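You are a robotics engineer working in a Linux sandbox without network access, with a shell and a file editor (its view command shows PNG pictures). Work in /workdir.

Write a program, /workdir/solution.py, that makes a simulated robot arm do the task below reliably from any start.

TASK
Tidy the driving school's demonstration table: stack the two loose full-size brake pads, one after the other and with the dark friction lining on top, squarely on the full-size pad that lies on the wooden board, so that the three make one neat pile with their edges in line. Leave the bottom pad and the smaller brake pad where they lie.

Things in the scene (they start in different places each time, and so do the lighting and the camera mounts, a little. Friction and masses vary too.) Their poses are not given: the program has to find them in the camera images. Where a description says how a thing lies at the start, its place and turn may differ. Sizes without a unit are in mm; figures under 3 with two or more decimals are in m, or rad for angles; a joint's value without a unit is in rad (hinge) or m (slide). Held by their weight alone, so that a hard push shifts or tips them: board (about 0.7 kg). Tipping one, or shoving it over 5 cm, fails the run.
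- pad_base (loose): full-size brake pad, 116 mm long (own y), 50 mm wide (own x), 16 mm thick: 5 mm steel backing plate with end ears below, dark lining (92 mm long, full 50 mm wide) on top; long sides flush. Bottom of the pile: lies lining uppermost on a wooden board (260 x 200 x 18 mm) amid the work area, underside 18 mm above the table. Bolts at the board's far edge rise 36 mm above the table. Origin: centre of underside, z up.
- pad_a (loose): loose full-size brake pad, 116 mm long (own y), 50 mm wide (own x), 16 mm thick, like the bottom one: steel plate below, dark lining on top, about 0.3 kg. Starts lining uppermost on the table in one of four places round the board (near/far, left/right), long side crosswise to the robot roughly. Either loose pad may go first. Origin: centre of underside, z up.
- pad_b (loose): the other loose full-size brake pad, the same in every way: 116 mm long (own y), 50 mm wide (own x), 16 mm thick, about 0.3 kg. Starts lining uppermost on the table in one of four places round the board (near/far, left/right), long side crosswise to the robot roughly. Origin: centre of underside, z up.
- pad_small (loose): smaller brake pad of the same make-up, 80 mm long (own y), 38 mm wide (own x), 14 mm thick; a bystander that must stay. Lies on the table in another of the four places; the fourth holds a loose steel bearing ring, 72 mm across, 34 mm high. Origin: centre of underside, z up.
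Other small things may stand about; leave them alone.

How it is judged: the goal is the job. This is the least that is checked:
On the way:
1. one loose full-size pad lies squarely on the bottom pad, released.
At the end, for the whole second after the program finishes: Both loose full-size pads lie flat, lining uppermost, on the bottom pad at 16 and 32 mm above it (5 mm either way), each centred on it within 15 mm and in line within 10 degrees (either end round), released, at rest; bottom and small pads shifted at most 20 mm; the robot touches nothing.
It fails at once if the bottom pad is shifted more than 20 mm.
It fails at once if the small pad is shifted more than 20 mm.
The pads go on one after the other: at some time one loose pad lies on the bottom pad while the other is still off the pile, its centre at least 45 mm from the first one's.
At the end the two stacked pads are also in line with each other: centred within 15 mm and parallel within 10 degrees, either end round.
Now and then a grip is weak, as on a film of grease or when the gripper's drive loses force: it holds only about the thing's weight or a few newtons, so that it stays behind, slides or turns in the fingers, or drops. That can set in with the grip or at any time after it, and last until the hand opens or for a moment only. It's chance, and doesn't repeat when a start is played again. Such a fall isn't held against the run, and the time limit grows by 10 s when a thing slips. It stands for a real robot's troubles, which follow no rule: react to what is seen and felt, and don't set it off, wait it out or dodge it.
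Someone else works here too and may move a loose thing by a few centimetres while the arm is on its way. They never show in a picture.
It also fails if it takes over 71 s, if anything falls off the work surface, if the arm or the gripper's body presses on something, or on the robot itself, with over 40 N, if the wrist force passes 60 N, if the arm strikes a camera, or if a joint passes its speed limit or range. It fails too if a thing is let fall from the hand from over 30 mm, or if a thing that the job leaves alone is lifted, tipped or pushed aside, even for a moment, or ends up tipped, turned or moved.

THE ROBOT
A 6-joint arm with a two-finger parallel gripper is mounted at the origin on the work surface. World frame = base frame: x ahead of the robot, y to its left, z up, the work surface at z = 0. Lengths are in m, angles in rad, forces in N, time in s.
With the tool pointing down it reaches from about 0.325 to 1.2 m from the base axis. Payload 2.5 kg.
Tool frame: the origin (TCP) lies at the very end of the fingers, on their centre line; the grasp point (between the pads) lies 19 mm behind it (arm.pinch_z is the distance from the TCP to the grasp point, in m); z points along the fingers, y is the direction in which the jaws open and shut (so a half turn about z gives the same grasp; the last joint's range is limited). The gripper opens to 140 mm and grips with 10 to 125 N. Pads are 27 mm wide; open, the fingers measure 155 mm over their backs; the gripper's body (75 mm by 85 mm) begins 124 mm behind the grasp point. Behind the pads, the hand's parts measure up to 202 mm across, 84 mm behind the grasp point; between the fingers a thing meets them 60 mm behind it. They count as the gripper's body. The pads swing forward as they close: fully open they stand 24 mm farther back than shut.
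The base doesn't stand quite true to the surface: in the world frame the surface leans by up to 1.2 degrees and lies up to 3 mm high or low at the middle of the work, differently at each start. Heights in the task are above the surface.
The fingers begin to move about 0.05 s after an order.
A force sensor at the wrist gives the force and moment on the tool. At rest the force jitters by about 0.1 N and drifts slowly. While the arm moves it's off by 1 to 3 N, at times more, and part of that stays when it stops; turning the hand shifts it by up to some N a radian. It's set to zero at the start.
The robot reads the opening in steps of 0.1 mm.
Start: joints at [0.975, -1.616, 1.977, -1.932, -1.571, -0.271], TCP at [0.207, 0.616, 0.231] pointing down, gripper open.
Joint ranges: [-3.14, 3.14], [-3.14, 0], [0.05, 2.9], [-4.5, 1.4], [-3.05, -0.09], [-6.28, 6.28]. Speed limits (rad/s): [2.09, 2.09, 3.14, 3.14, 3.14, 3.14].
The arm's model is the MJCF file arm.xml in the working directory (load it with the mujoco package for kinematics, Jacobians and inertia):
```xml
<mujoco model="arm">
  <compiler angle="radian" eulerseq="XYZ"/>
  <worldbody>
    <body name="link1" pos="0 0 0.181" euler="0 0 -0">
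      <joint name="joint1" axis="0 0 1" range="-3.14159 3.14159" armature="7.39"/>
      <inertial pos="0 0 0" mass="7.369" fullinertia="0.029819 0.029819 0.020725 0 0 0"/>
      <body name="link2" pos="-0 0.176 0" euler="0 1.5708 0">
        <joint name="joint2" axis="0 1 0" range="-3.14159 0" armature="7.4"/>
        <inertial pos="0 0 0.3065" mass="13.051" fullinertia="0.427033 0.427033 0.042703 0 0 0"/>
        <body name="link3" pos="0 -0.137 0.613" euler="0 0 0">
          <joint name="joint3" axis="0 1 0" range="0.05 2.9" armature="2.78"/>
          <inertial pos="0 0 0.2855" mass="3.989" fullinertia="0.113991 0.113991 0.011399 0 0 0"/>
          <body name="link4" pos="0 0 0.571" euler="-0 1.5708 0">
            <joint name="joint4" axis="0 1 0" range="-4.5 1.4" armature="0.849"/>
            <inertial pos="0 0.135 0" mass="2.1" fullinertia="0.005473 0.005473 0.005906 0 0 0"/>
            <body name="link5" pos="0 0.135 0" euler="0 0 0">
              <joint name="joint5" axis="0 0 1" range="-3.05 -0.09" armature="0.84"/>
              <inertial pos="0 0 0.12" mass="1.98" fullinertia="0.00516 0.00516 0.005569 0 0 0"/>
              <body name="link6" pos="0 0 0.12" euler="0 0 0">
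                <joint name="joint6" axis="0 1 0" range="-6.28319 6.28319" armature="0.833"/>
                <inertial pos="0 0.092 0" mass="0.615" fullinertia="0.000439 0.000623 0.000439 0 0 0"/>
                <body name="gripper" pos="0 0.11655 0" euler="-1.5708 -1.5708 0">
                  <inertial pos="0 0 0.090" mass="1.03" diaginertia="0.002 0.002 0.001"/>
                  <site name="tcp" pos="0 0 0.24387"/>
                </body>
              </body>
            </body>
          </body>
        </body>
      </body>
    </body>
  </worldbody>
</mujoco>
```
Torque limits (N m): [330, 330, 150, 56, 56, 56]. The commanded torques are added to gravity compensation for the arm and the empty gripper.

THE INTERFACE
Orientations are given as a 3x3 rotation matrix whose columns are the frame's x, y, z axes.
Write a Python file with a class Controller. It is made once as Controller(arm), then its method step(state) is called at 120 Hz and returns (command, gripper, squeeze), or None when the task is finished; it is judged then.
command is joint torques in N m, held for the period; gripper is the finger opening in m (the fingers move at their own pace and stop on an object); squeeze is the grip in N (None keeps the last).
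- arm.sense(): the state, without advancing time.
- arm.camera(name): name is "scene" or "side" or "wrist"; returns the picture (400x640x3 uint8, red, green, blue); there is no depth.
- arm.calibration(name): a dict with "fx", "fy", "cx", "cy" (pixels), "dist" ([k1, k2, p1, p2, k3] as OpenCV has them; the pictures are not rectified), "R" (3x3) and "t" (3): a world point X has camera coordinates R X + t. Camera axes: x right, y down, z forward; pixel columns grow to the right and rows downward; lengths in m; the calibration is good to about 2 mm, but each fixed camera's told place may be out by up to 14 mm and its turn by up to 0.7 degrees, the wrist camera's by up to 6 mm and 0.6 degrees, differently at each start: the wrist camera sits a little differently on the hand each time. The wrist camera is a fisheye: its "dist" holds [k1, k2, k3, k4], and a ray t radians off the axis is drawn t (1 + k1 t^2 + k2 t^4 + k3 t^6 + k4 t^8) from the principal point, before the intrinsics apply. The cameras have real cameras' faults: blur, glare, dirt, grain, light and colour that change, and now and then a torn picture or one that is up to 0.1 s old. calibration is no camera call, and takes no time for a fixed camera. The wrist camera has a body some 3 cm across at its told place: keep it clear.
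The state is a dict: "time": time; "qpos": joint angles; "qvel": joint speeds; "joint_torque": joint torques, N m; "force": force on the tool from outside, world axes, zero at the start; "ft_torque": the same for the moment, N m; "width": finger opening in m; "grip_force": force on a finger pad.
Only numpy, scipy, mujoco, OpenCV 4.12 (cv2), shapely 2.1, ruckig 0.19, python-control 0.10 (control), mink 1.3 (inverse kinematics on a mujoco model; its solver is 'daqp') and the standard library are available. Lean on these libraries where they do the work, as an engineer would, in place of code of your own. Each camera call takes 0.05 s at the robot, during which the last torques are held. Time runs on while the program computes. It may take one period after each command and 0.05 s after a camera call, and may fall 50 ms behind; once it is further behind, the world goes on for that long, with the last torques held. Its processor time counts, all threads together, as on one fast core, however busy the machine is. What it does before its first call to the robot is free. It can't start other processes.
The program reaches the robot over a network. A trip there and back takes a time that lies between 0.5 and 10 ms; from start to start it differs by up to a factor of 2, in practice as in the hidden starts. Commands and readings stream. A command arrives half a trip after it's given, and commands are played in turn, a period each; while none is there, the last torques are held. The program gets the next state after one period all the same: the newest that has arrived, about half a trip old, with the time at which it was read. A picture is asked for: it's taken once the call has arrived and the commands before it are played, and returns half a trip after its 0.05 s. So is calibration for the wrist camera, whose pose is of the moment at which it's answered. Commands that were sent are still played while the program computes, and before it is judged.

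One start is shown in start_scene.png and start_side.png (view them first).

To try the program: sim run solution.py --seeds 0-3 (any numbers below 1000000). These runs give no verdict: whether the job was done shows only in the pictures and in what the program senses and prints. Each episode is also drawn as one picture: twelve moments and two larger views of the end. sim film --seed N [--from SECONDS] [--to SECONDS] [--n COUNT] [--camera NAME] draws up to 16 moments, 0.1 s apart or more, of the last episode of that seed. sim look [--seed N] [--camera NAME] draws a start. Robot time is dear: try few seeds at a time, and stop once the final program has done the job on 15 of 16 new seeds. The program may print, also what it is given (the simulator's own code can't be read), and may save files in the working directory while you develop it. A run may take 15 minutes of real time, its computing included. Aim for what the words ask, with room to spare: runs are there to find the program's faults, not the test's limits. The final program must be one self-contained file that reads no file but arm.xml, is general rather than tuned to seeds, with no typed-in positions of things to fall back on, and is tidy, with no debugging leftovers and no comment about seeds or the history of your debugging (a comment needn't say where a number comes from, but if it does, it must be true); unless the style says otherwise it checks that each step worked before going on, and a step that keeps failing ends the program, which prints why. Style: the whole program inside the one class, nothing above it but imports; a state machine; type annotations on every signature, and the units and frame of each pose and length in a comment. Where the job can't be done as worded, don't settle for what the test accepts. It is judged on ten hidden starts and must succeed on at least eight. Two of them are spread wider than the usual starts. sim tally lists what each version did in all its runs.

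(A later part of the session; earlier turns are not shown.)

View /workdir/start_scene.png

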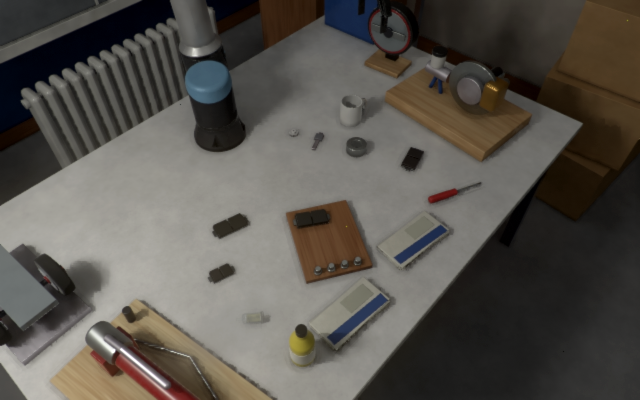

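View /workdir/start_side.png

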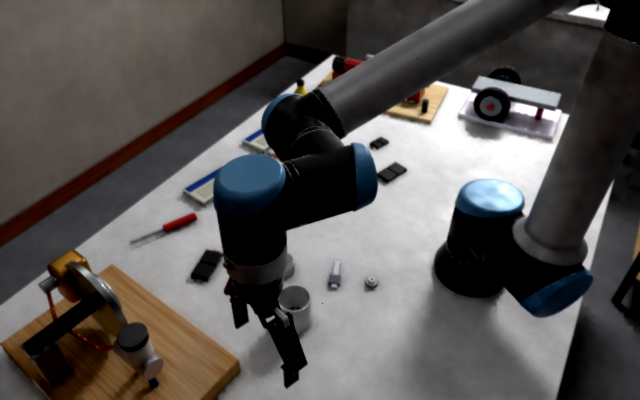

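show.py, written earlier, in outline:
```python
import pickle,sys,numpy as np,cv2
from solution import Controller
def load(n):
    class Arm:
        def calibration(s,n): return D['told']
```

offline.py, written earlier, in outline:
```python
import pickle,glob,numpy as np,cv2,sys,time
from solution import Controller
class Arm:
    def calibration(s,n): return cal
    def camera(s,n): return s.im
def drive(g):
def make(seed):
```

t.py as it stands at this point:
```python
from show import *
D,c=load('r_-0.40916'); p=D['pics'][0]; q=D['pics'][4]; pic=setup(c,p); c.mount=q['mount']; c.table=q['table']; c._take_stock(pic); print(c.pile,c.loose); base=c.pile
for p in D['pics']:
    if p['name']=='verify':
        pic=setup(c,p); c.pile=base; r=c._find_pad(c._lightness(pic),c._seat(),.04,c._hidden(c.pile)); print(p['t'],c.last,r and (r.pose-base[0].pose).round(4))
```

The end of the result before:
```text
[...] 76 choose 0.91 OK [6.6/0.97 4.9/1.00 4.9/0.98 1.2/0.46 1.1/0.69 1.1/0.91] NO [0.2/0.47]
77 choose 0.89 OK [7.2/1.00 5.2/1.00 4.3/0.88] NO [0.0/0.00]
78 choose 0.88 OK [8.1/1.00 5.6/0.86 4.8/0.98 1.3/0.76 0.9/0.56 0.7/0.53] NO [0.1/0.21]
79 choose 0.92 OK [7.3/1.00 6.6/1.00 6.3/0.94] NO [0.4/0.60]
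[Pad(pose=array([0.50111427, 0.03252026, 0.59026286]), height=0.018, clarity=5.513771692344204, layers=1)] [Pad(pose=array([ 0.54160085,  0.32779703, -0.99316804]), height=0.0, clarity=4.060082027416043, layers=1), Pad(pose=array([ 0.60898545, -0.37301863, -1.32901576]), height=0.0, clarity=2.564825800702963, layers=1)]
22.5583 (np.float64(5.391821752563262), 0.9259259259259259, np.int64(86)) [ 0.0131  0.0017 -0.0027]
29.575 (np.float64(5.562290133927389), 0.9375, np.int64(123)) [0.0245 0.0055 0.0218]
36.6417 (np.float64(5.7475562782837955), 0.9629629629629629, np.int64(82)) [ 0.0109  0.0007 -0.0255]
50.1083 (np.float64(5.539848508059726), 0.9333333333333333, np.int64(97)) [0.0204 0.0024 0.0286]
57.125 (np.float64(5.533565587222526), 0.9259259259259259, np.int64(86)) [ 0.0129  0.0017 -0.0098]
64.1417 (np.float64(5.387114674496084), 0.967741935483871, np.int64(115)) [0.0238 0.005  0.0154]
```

```bash
cd /workdir; cat > t.py <<'E'
from show import *
import offline
T=[]
def tile(c,pic,pad):
    o=np.round(c._pad_pixels(pad).mean(0)-25).astype(int); Z=6
    im=cv2.resize(np.clip(pic[o[1]:o[1]+50,o[0]:o[0]+50,::-1]**.6*260,0,255).astype('uint8'),None,fx=Z,fy=Z,interpolation=cv2.INTER_CUBIC)
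    F=lambda q:np.round(((q-o+.5)*Z-.5)*16).astype(np.int32)
    cv2.polylines(im,[cv2.convexHull(F(c._pad_pixels(pad)))],True,(0,255,0),1,cv2.LINE_AA,4)
    for q in F(c._project(c._solid(pad.pose,[(0,.05,pad.height+.016)]))): cv2.circle(im,tuple(q),32,(0,0,255),-1,cv2.LINE_AA,4)
    T.append(im)
D,c=load('r_-0.40916'); p=D['pics'][0]; q=D['pics'][4]; pic=setup(c,p); c.mount=q['mount']; c.table=q['table']; c._take_stock(pic)
for x in c.pile+c.loose: tile(c,pic,x)
for seed in (0,1,2,3,5,7,9,14,26,63,51):
    c,pic=offline.make(seed); c._take_stock(pic)
    for x in c.pile+c.loose: tile(c,pic,x)
cv2.imwrite('data/m.png',np.vstack([np.hstack(T[i:i+6]) for i in range(0,36,6)]))
E
python t.py
```

View /workdir/data/m.png

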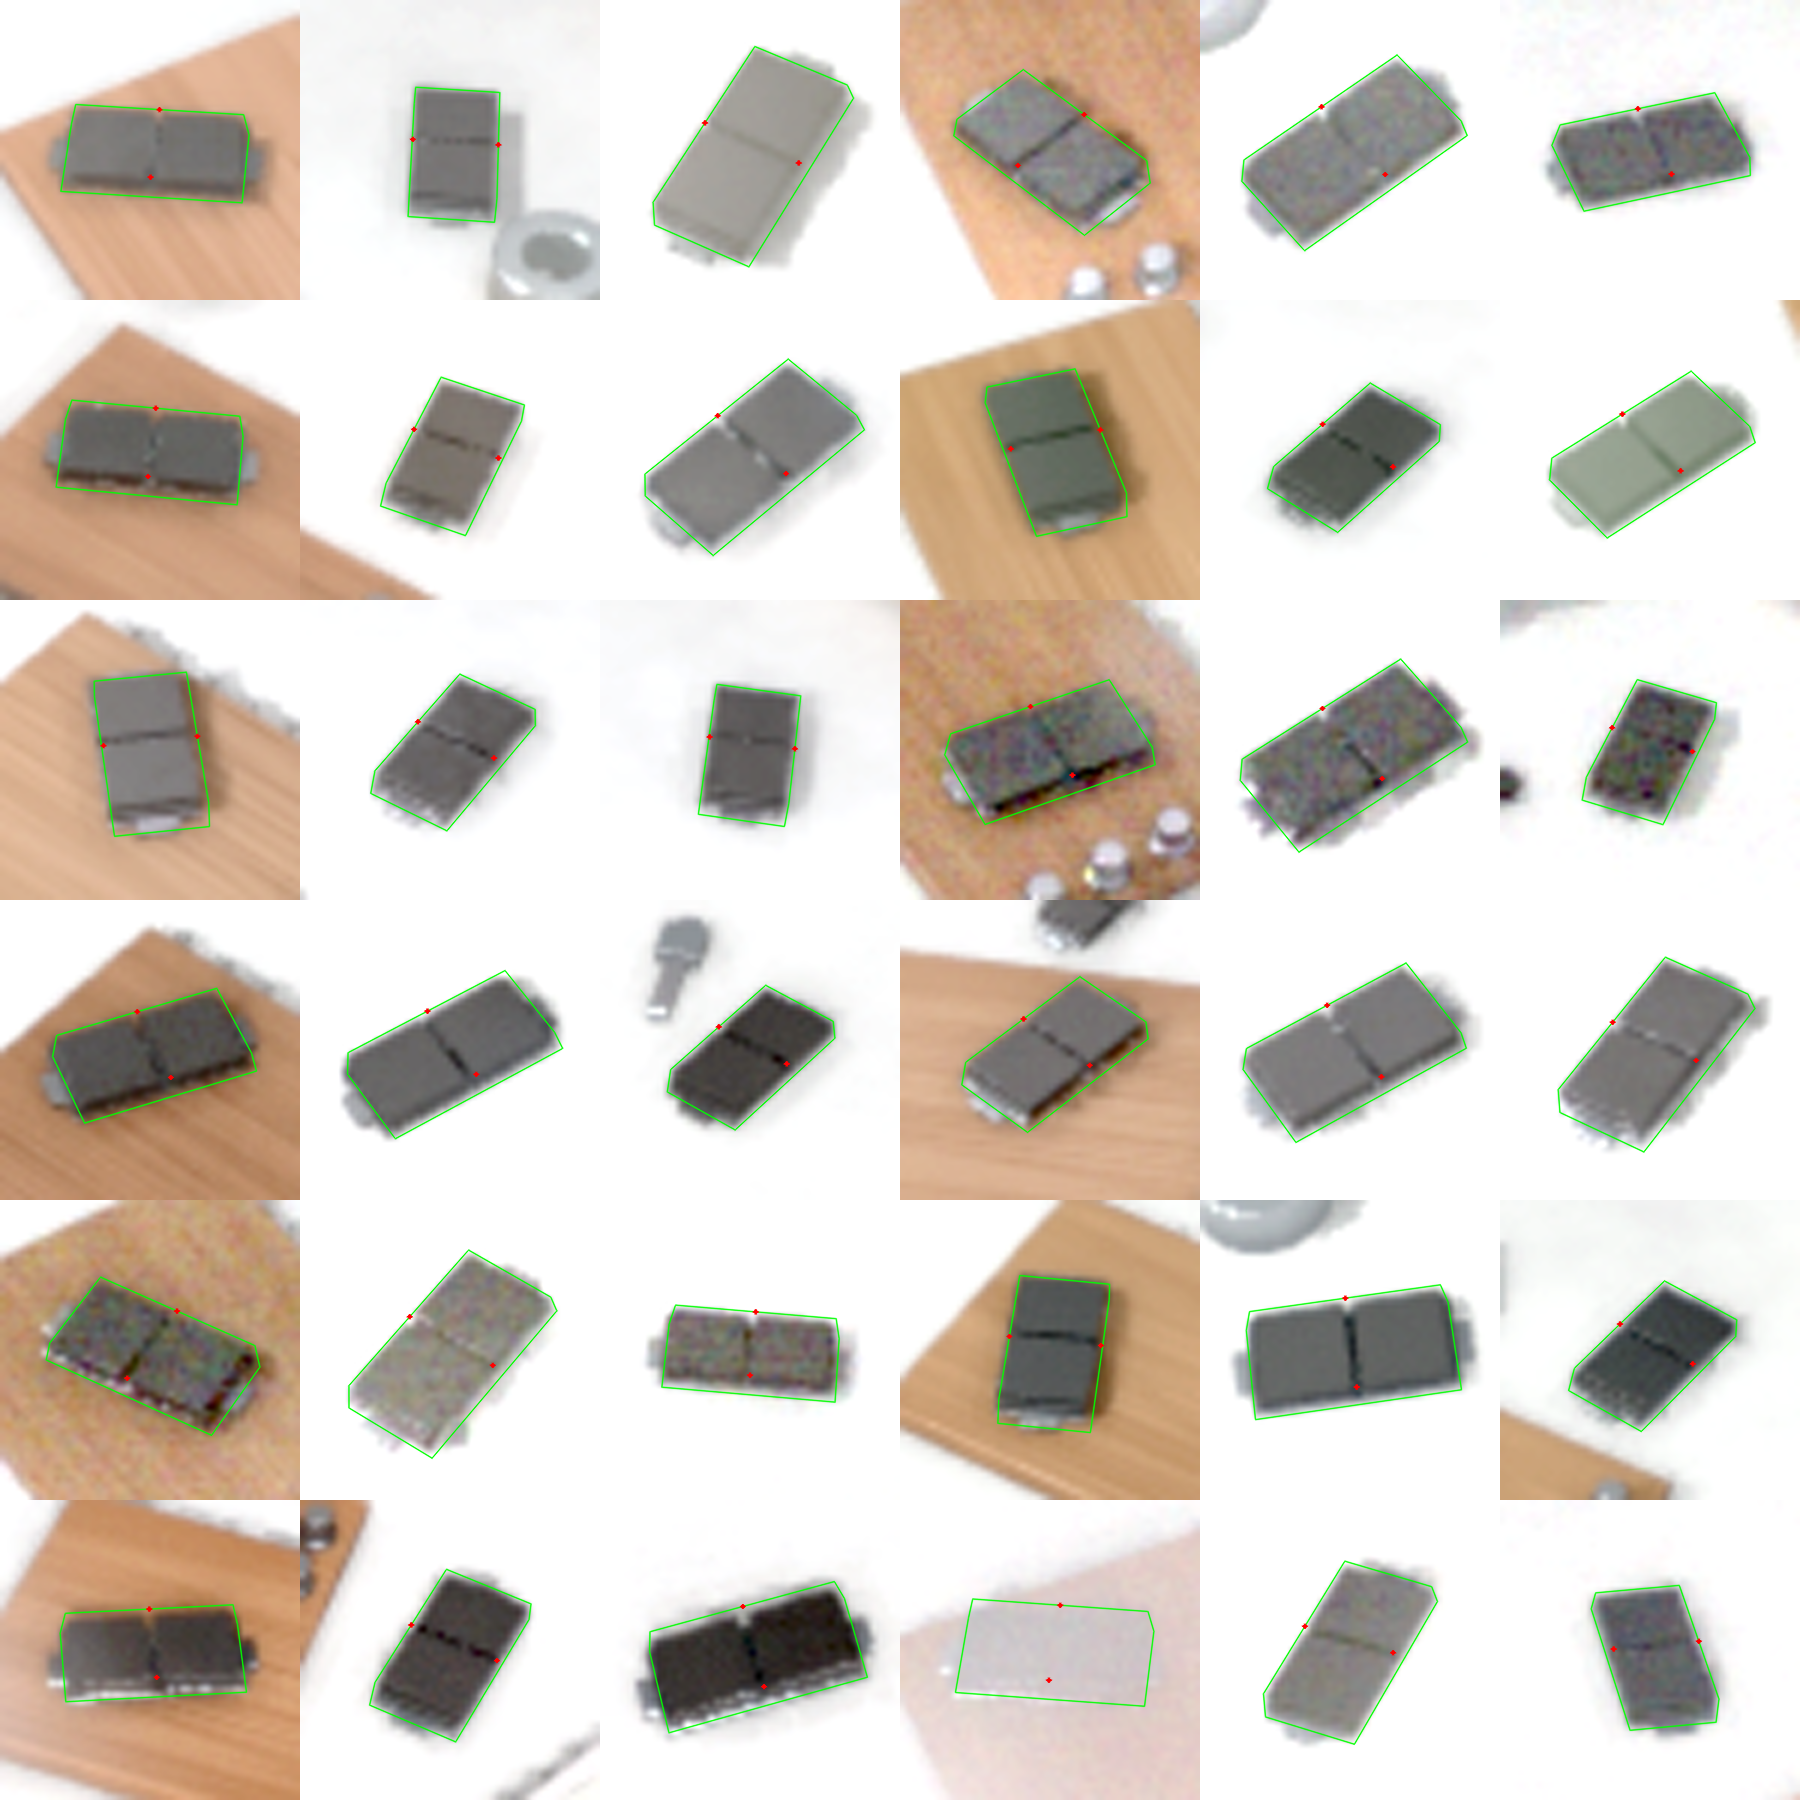

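```bash
cd /workdir; cat solution.py devtail.py > dev.py; sim run dev.py --seeds 5,16,51,68
```

```text
seed 5: ran (37.99 s, 0.68 s of it while the program computed)
  peaks (forces smoothed over 0.04 s; joint_speed as a share of its limit): {'wrist_N': 26.9, 'joint_speed': 0.7}
  printed:
     stock [([0.593, 0.001, 1.154], 4.33), ([0.565, -0.309, 1.372], 8.03), ([0.5, 0.356, -1.257], 6.33)] table [-0.0006  0.0171 -0.0003] resid [ 0.11  0.12 -0.01 -0.09 -0.08 -0.03] raw [ 3.4 -0.3  3.3 -0.5  3.2 -0.9]
     15.3 approach [  6.4   0.8 613. ] h0.000 d=(-3.8,-2.7) 1.4deg
     20.8 aim [  1.42   1.   247.  ] h0.018 d=(-0.6,3.8) 0.6deg
     23.8 verify [ 3.5  1.  58. ] h0.034 d=(2.7,-3.8) 0.0deg
     25.4 approach [  6.34   1.   321.  ] h0.000 d=(0.1,-0.2) -0.2deg
     30.9 aim [  0.94   0.88 294.  ] h0.018 d=(3.6,7.3) -0.8deg
     32.0 aim [  2.17   0.89 600.  ] h0.018 d=(1.9,-1.9) -0.1deg
     35.7 verify [  3.26   1.   113.  ] h0.050 d=(2.8,1.1) -0.4deg
    35.7 s: the pile is complete
    surv@0.0 cali@0.6 [hit 26.2] [hit 29.1] [hit 17.4] choo@13.6 appr@14.1 gras@15.3 grip0 [free 0.0] carr@18.3 aim@20.4 plac@20.8 [hit 8.4] veri@22.8 choo@23.8 appr@23.8 gras@25.4 grip0 [free 0.0] carr@28.3 aim@30.5 plac@32.7 [hit 8.3] veri@34.7 choo@35.7
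    r_-0.37449
seed 16: ran (36.52 s, 0.64 s of it while the program computed)
  peaks (forces smoothed over 0.04 s; joint_speed as a share of its limit): {'wrist_N': 22.19, 'joint_speed': 0.74}; upsets: ['pad_a was moved 20 mm at 6.2 s']
  printed:
     stock [([0.503, 0.033, 0.599], 5.54), ([0.542, 0.328, -0.993], 4.13), ([0.609, -0.373, -1.328], 2.54)] table [-0.0034 -0.0082  0.0042] resid [ 0.05  0.03 -0.11  0.03  0.05 -0.05] raw [-4.2  0.7 -5.7  0.6 -5.2  0.9]
     15.4 approach [  3.7   1.  328. ] h0.000 d=(0.0,-0.1) -0.2deg
     20.9 aim [  4.02   1.   251.  ] h0.018 d=(-4.8,2.5) -0.8deg
     23.9 verify [ 5.98  0.93 66.  ] h0.034 d=(5.7,-2.9) -0.5deg
     25.6 approach [  3.4   0.8 700. ] h0.000 d=(19.2,-4.0) -0.2deg
     31.3 aim [  3.15   1.   314.  ] h0.018 d=(-0.9,4.2) -0.5deg
     34.3 verify [  6.2    0.93 104.  ] h0.050 d=(3.4,-3.6) -0.1deg
    34.3 s: the pile is complete
    surv@0.0 cali@0.6 [hit 25.1] [hit 31.0] [hit 24.0] choo@12.8 appr@13.2 gras@15.4 grip0 [free 0.0] carr@18.4 aim@20.4 plac@20.9 [hit 8.4] veri@22.8 choo@23.9 appr@23.9 gras@25.6 grip0 [free 0.0] carr@28.6 aim@30.9 plac@31.3 [hit 8.4] veri@33.2 choo@34.3
    r_-0.40916
seed 51: ran (45.07 s, 1.02 s of it while the program computed)
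  peaks (forces smoothed over 0.04 s; joint_speed as a share of its limit): {'wrist_N': 23.48, 'joint_speed': 0.79}
  printed:
    13.2 s: not all three full-size pads are to be seen
     stock [] table [ 0.0092 -0.0111 -0.0061] resid [-0.02  0.04  0.02 -0.    0.02 -0.03] raw [5.5 2.9 5.5 2.5 6.4 2.8]
     16.6 search [  6.54   1.   363.  ] h0.000 d=(-4.3,1.7) -43.8deg
     16.6 search [  7.3   1.  491. ] h0.000 d=(-0.5,3.4) -70.4deg
     16.6 search [  1.04   0.95 506.  ] h0.018 d=(15.2,7.8) 33.0deg
     stock [([0.48, -0.108, 0.577], 1.04), ([0.342, -0.256, -1.229], 7.3), ([0.618, 0.3, -0.764], 6.54)] table [ 0.0092 -0.0111 -0.0061] resid [-0.02  0.04  0.02 -0.    0.02 -0.03] raw [5.5 2.9 5.5 2.5 6.4 2.8]
     19.2 approach [  7.06   1.   490.  ] h0.000 d=(0.0,-0.0) -0.2deg
     24.5 aim [  0.96   0.87 265.  ] h0.018 d=(1.6,4.9) -5.0deg
     27.5 verify [  1.04   0.71 174.  ] h0.034 d=(0.0,10.9) 22.2deg
    27.5 s: the pad lies 11 mm and 22 deg off
    29.6 s: the fingers came down on something
     30.7 approach [  0.73   0.25 192.  ] h0.034 d=(-10.7,3.2) 2.9deg
    32.8 s: the fingers came down on something
     33.8 approach [  0.79   0.53 180.  ] h0.034 d=(11.7,-2.4) -2.2deg
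    35.9 s: the fingers came down on something
     36.9 approach [  0.71   0.29 174.  ] h0.034 d=(-7.3,0.3) -0.2deg
    39.0 s: the fingers came down on something
     40.0 approach [  0.97   0.8  134.  ] h0.034 d=(-0.5,-10.8) 14.3deg
    42.1 s: giving up: too many setbacks with one pad, the last: the fingers came down on something
    surv@0.0 cali@0.6 [hit 21.6] [hit 25.2] [hit 32.8] sear@13.2 choo@16.6 appr@17.1 gras@19.2 grip0 [free 0.0] carr@22.1 aim@24.1 plac@24.5 [hit 8.4] veri@26.4 gras@27.5 grip0 [hit 10.4] appr@29.6 gras@30.7 grip0 [hit 10.4] appr@32.8 gras@33.8 grip0 [hit 10.4] appr@35.9 gras@36.9 grip0 [hit 10.4] appr@39.0 gras@40.0 grip0 [hit 10.4]
    r_-0.38041
seed 68: ran (38.71 s, 0.44 s of it while the program computed)
  peaks (forces smoothed over 0.04 s; joint_speed as a share of its limit): {'wrist_N': 23.25, 'joint_speed': 0.57}; upsets: ['pad_a was moved 26 mm at 1.3 s']
  printed:
     stock [([0.522, -0.09, 0.335], 4.77), ([0.611, 0.291, 1.059], 7.16), ([0.446, 0.349, -1.287], 4.79)] table [ 0.0145 -0.0014 -0.0063] resid [ 0.07 -0.15 -0.05  0.07 -0.01  0.07] raw [-1.3 -1.1 -1.2 -0.4 -2.3 -0.2]
     15.4 approach [  6.96   1.   389.  ] h0.000 d=(-0.1,-0.2) 0.0deg
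     21.0 aim [  2.7   1.  228. ] h0.018 d=(0.5,5.5) -0.7deg
     24.1 verify [ 5.33  1.   73.  ] h0.034 d=(2.6,-2.6) 0.6deg
     25.9 approach [  4.42   1.   298.  ] h0.000 d=(7.3,24.8) 0.5deg
     31.7 aim [  0.5   1.  159. ] None
     32.8 aim [  2.44   0.95 566.  ] h0.018 d=(4.1,1.3) 0.5deg
     36.4 verify [ 3.57  0.93 71.  ] h0.050 d=(5.1,-1.5) 0.4deg
    36.5 s: the pile is complete
    surv@0.0 cali@0.6 [hit 23.6] [hit 29.9] [hit 27.9] choo@12.8 appr@13.2 gras@15.4 grip0 [free 0.0] carr@18.4 aim@20.6 plac@21.0 [hit 8.4] veri@23.1 choo@24.1 appr@24.1 gras@25.9 grip0 [free 0.0] carr@28.8 aim@31.3 plac@33.5 [hit 8.1] veri@35.4 choo@36.4
    r_-0.39651
seed 5 drawn, picture: /workdir/pics/film_10_5.png
seed 16 drawn, picture: /workdir/pics/film_10_16.png
seed 51 drawn, picture: /workdir/pics/film_10_51.png
seed 68 drawn, picture: /workdir/pics/film_10_68.png
4 run
```

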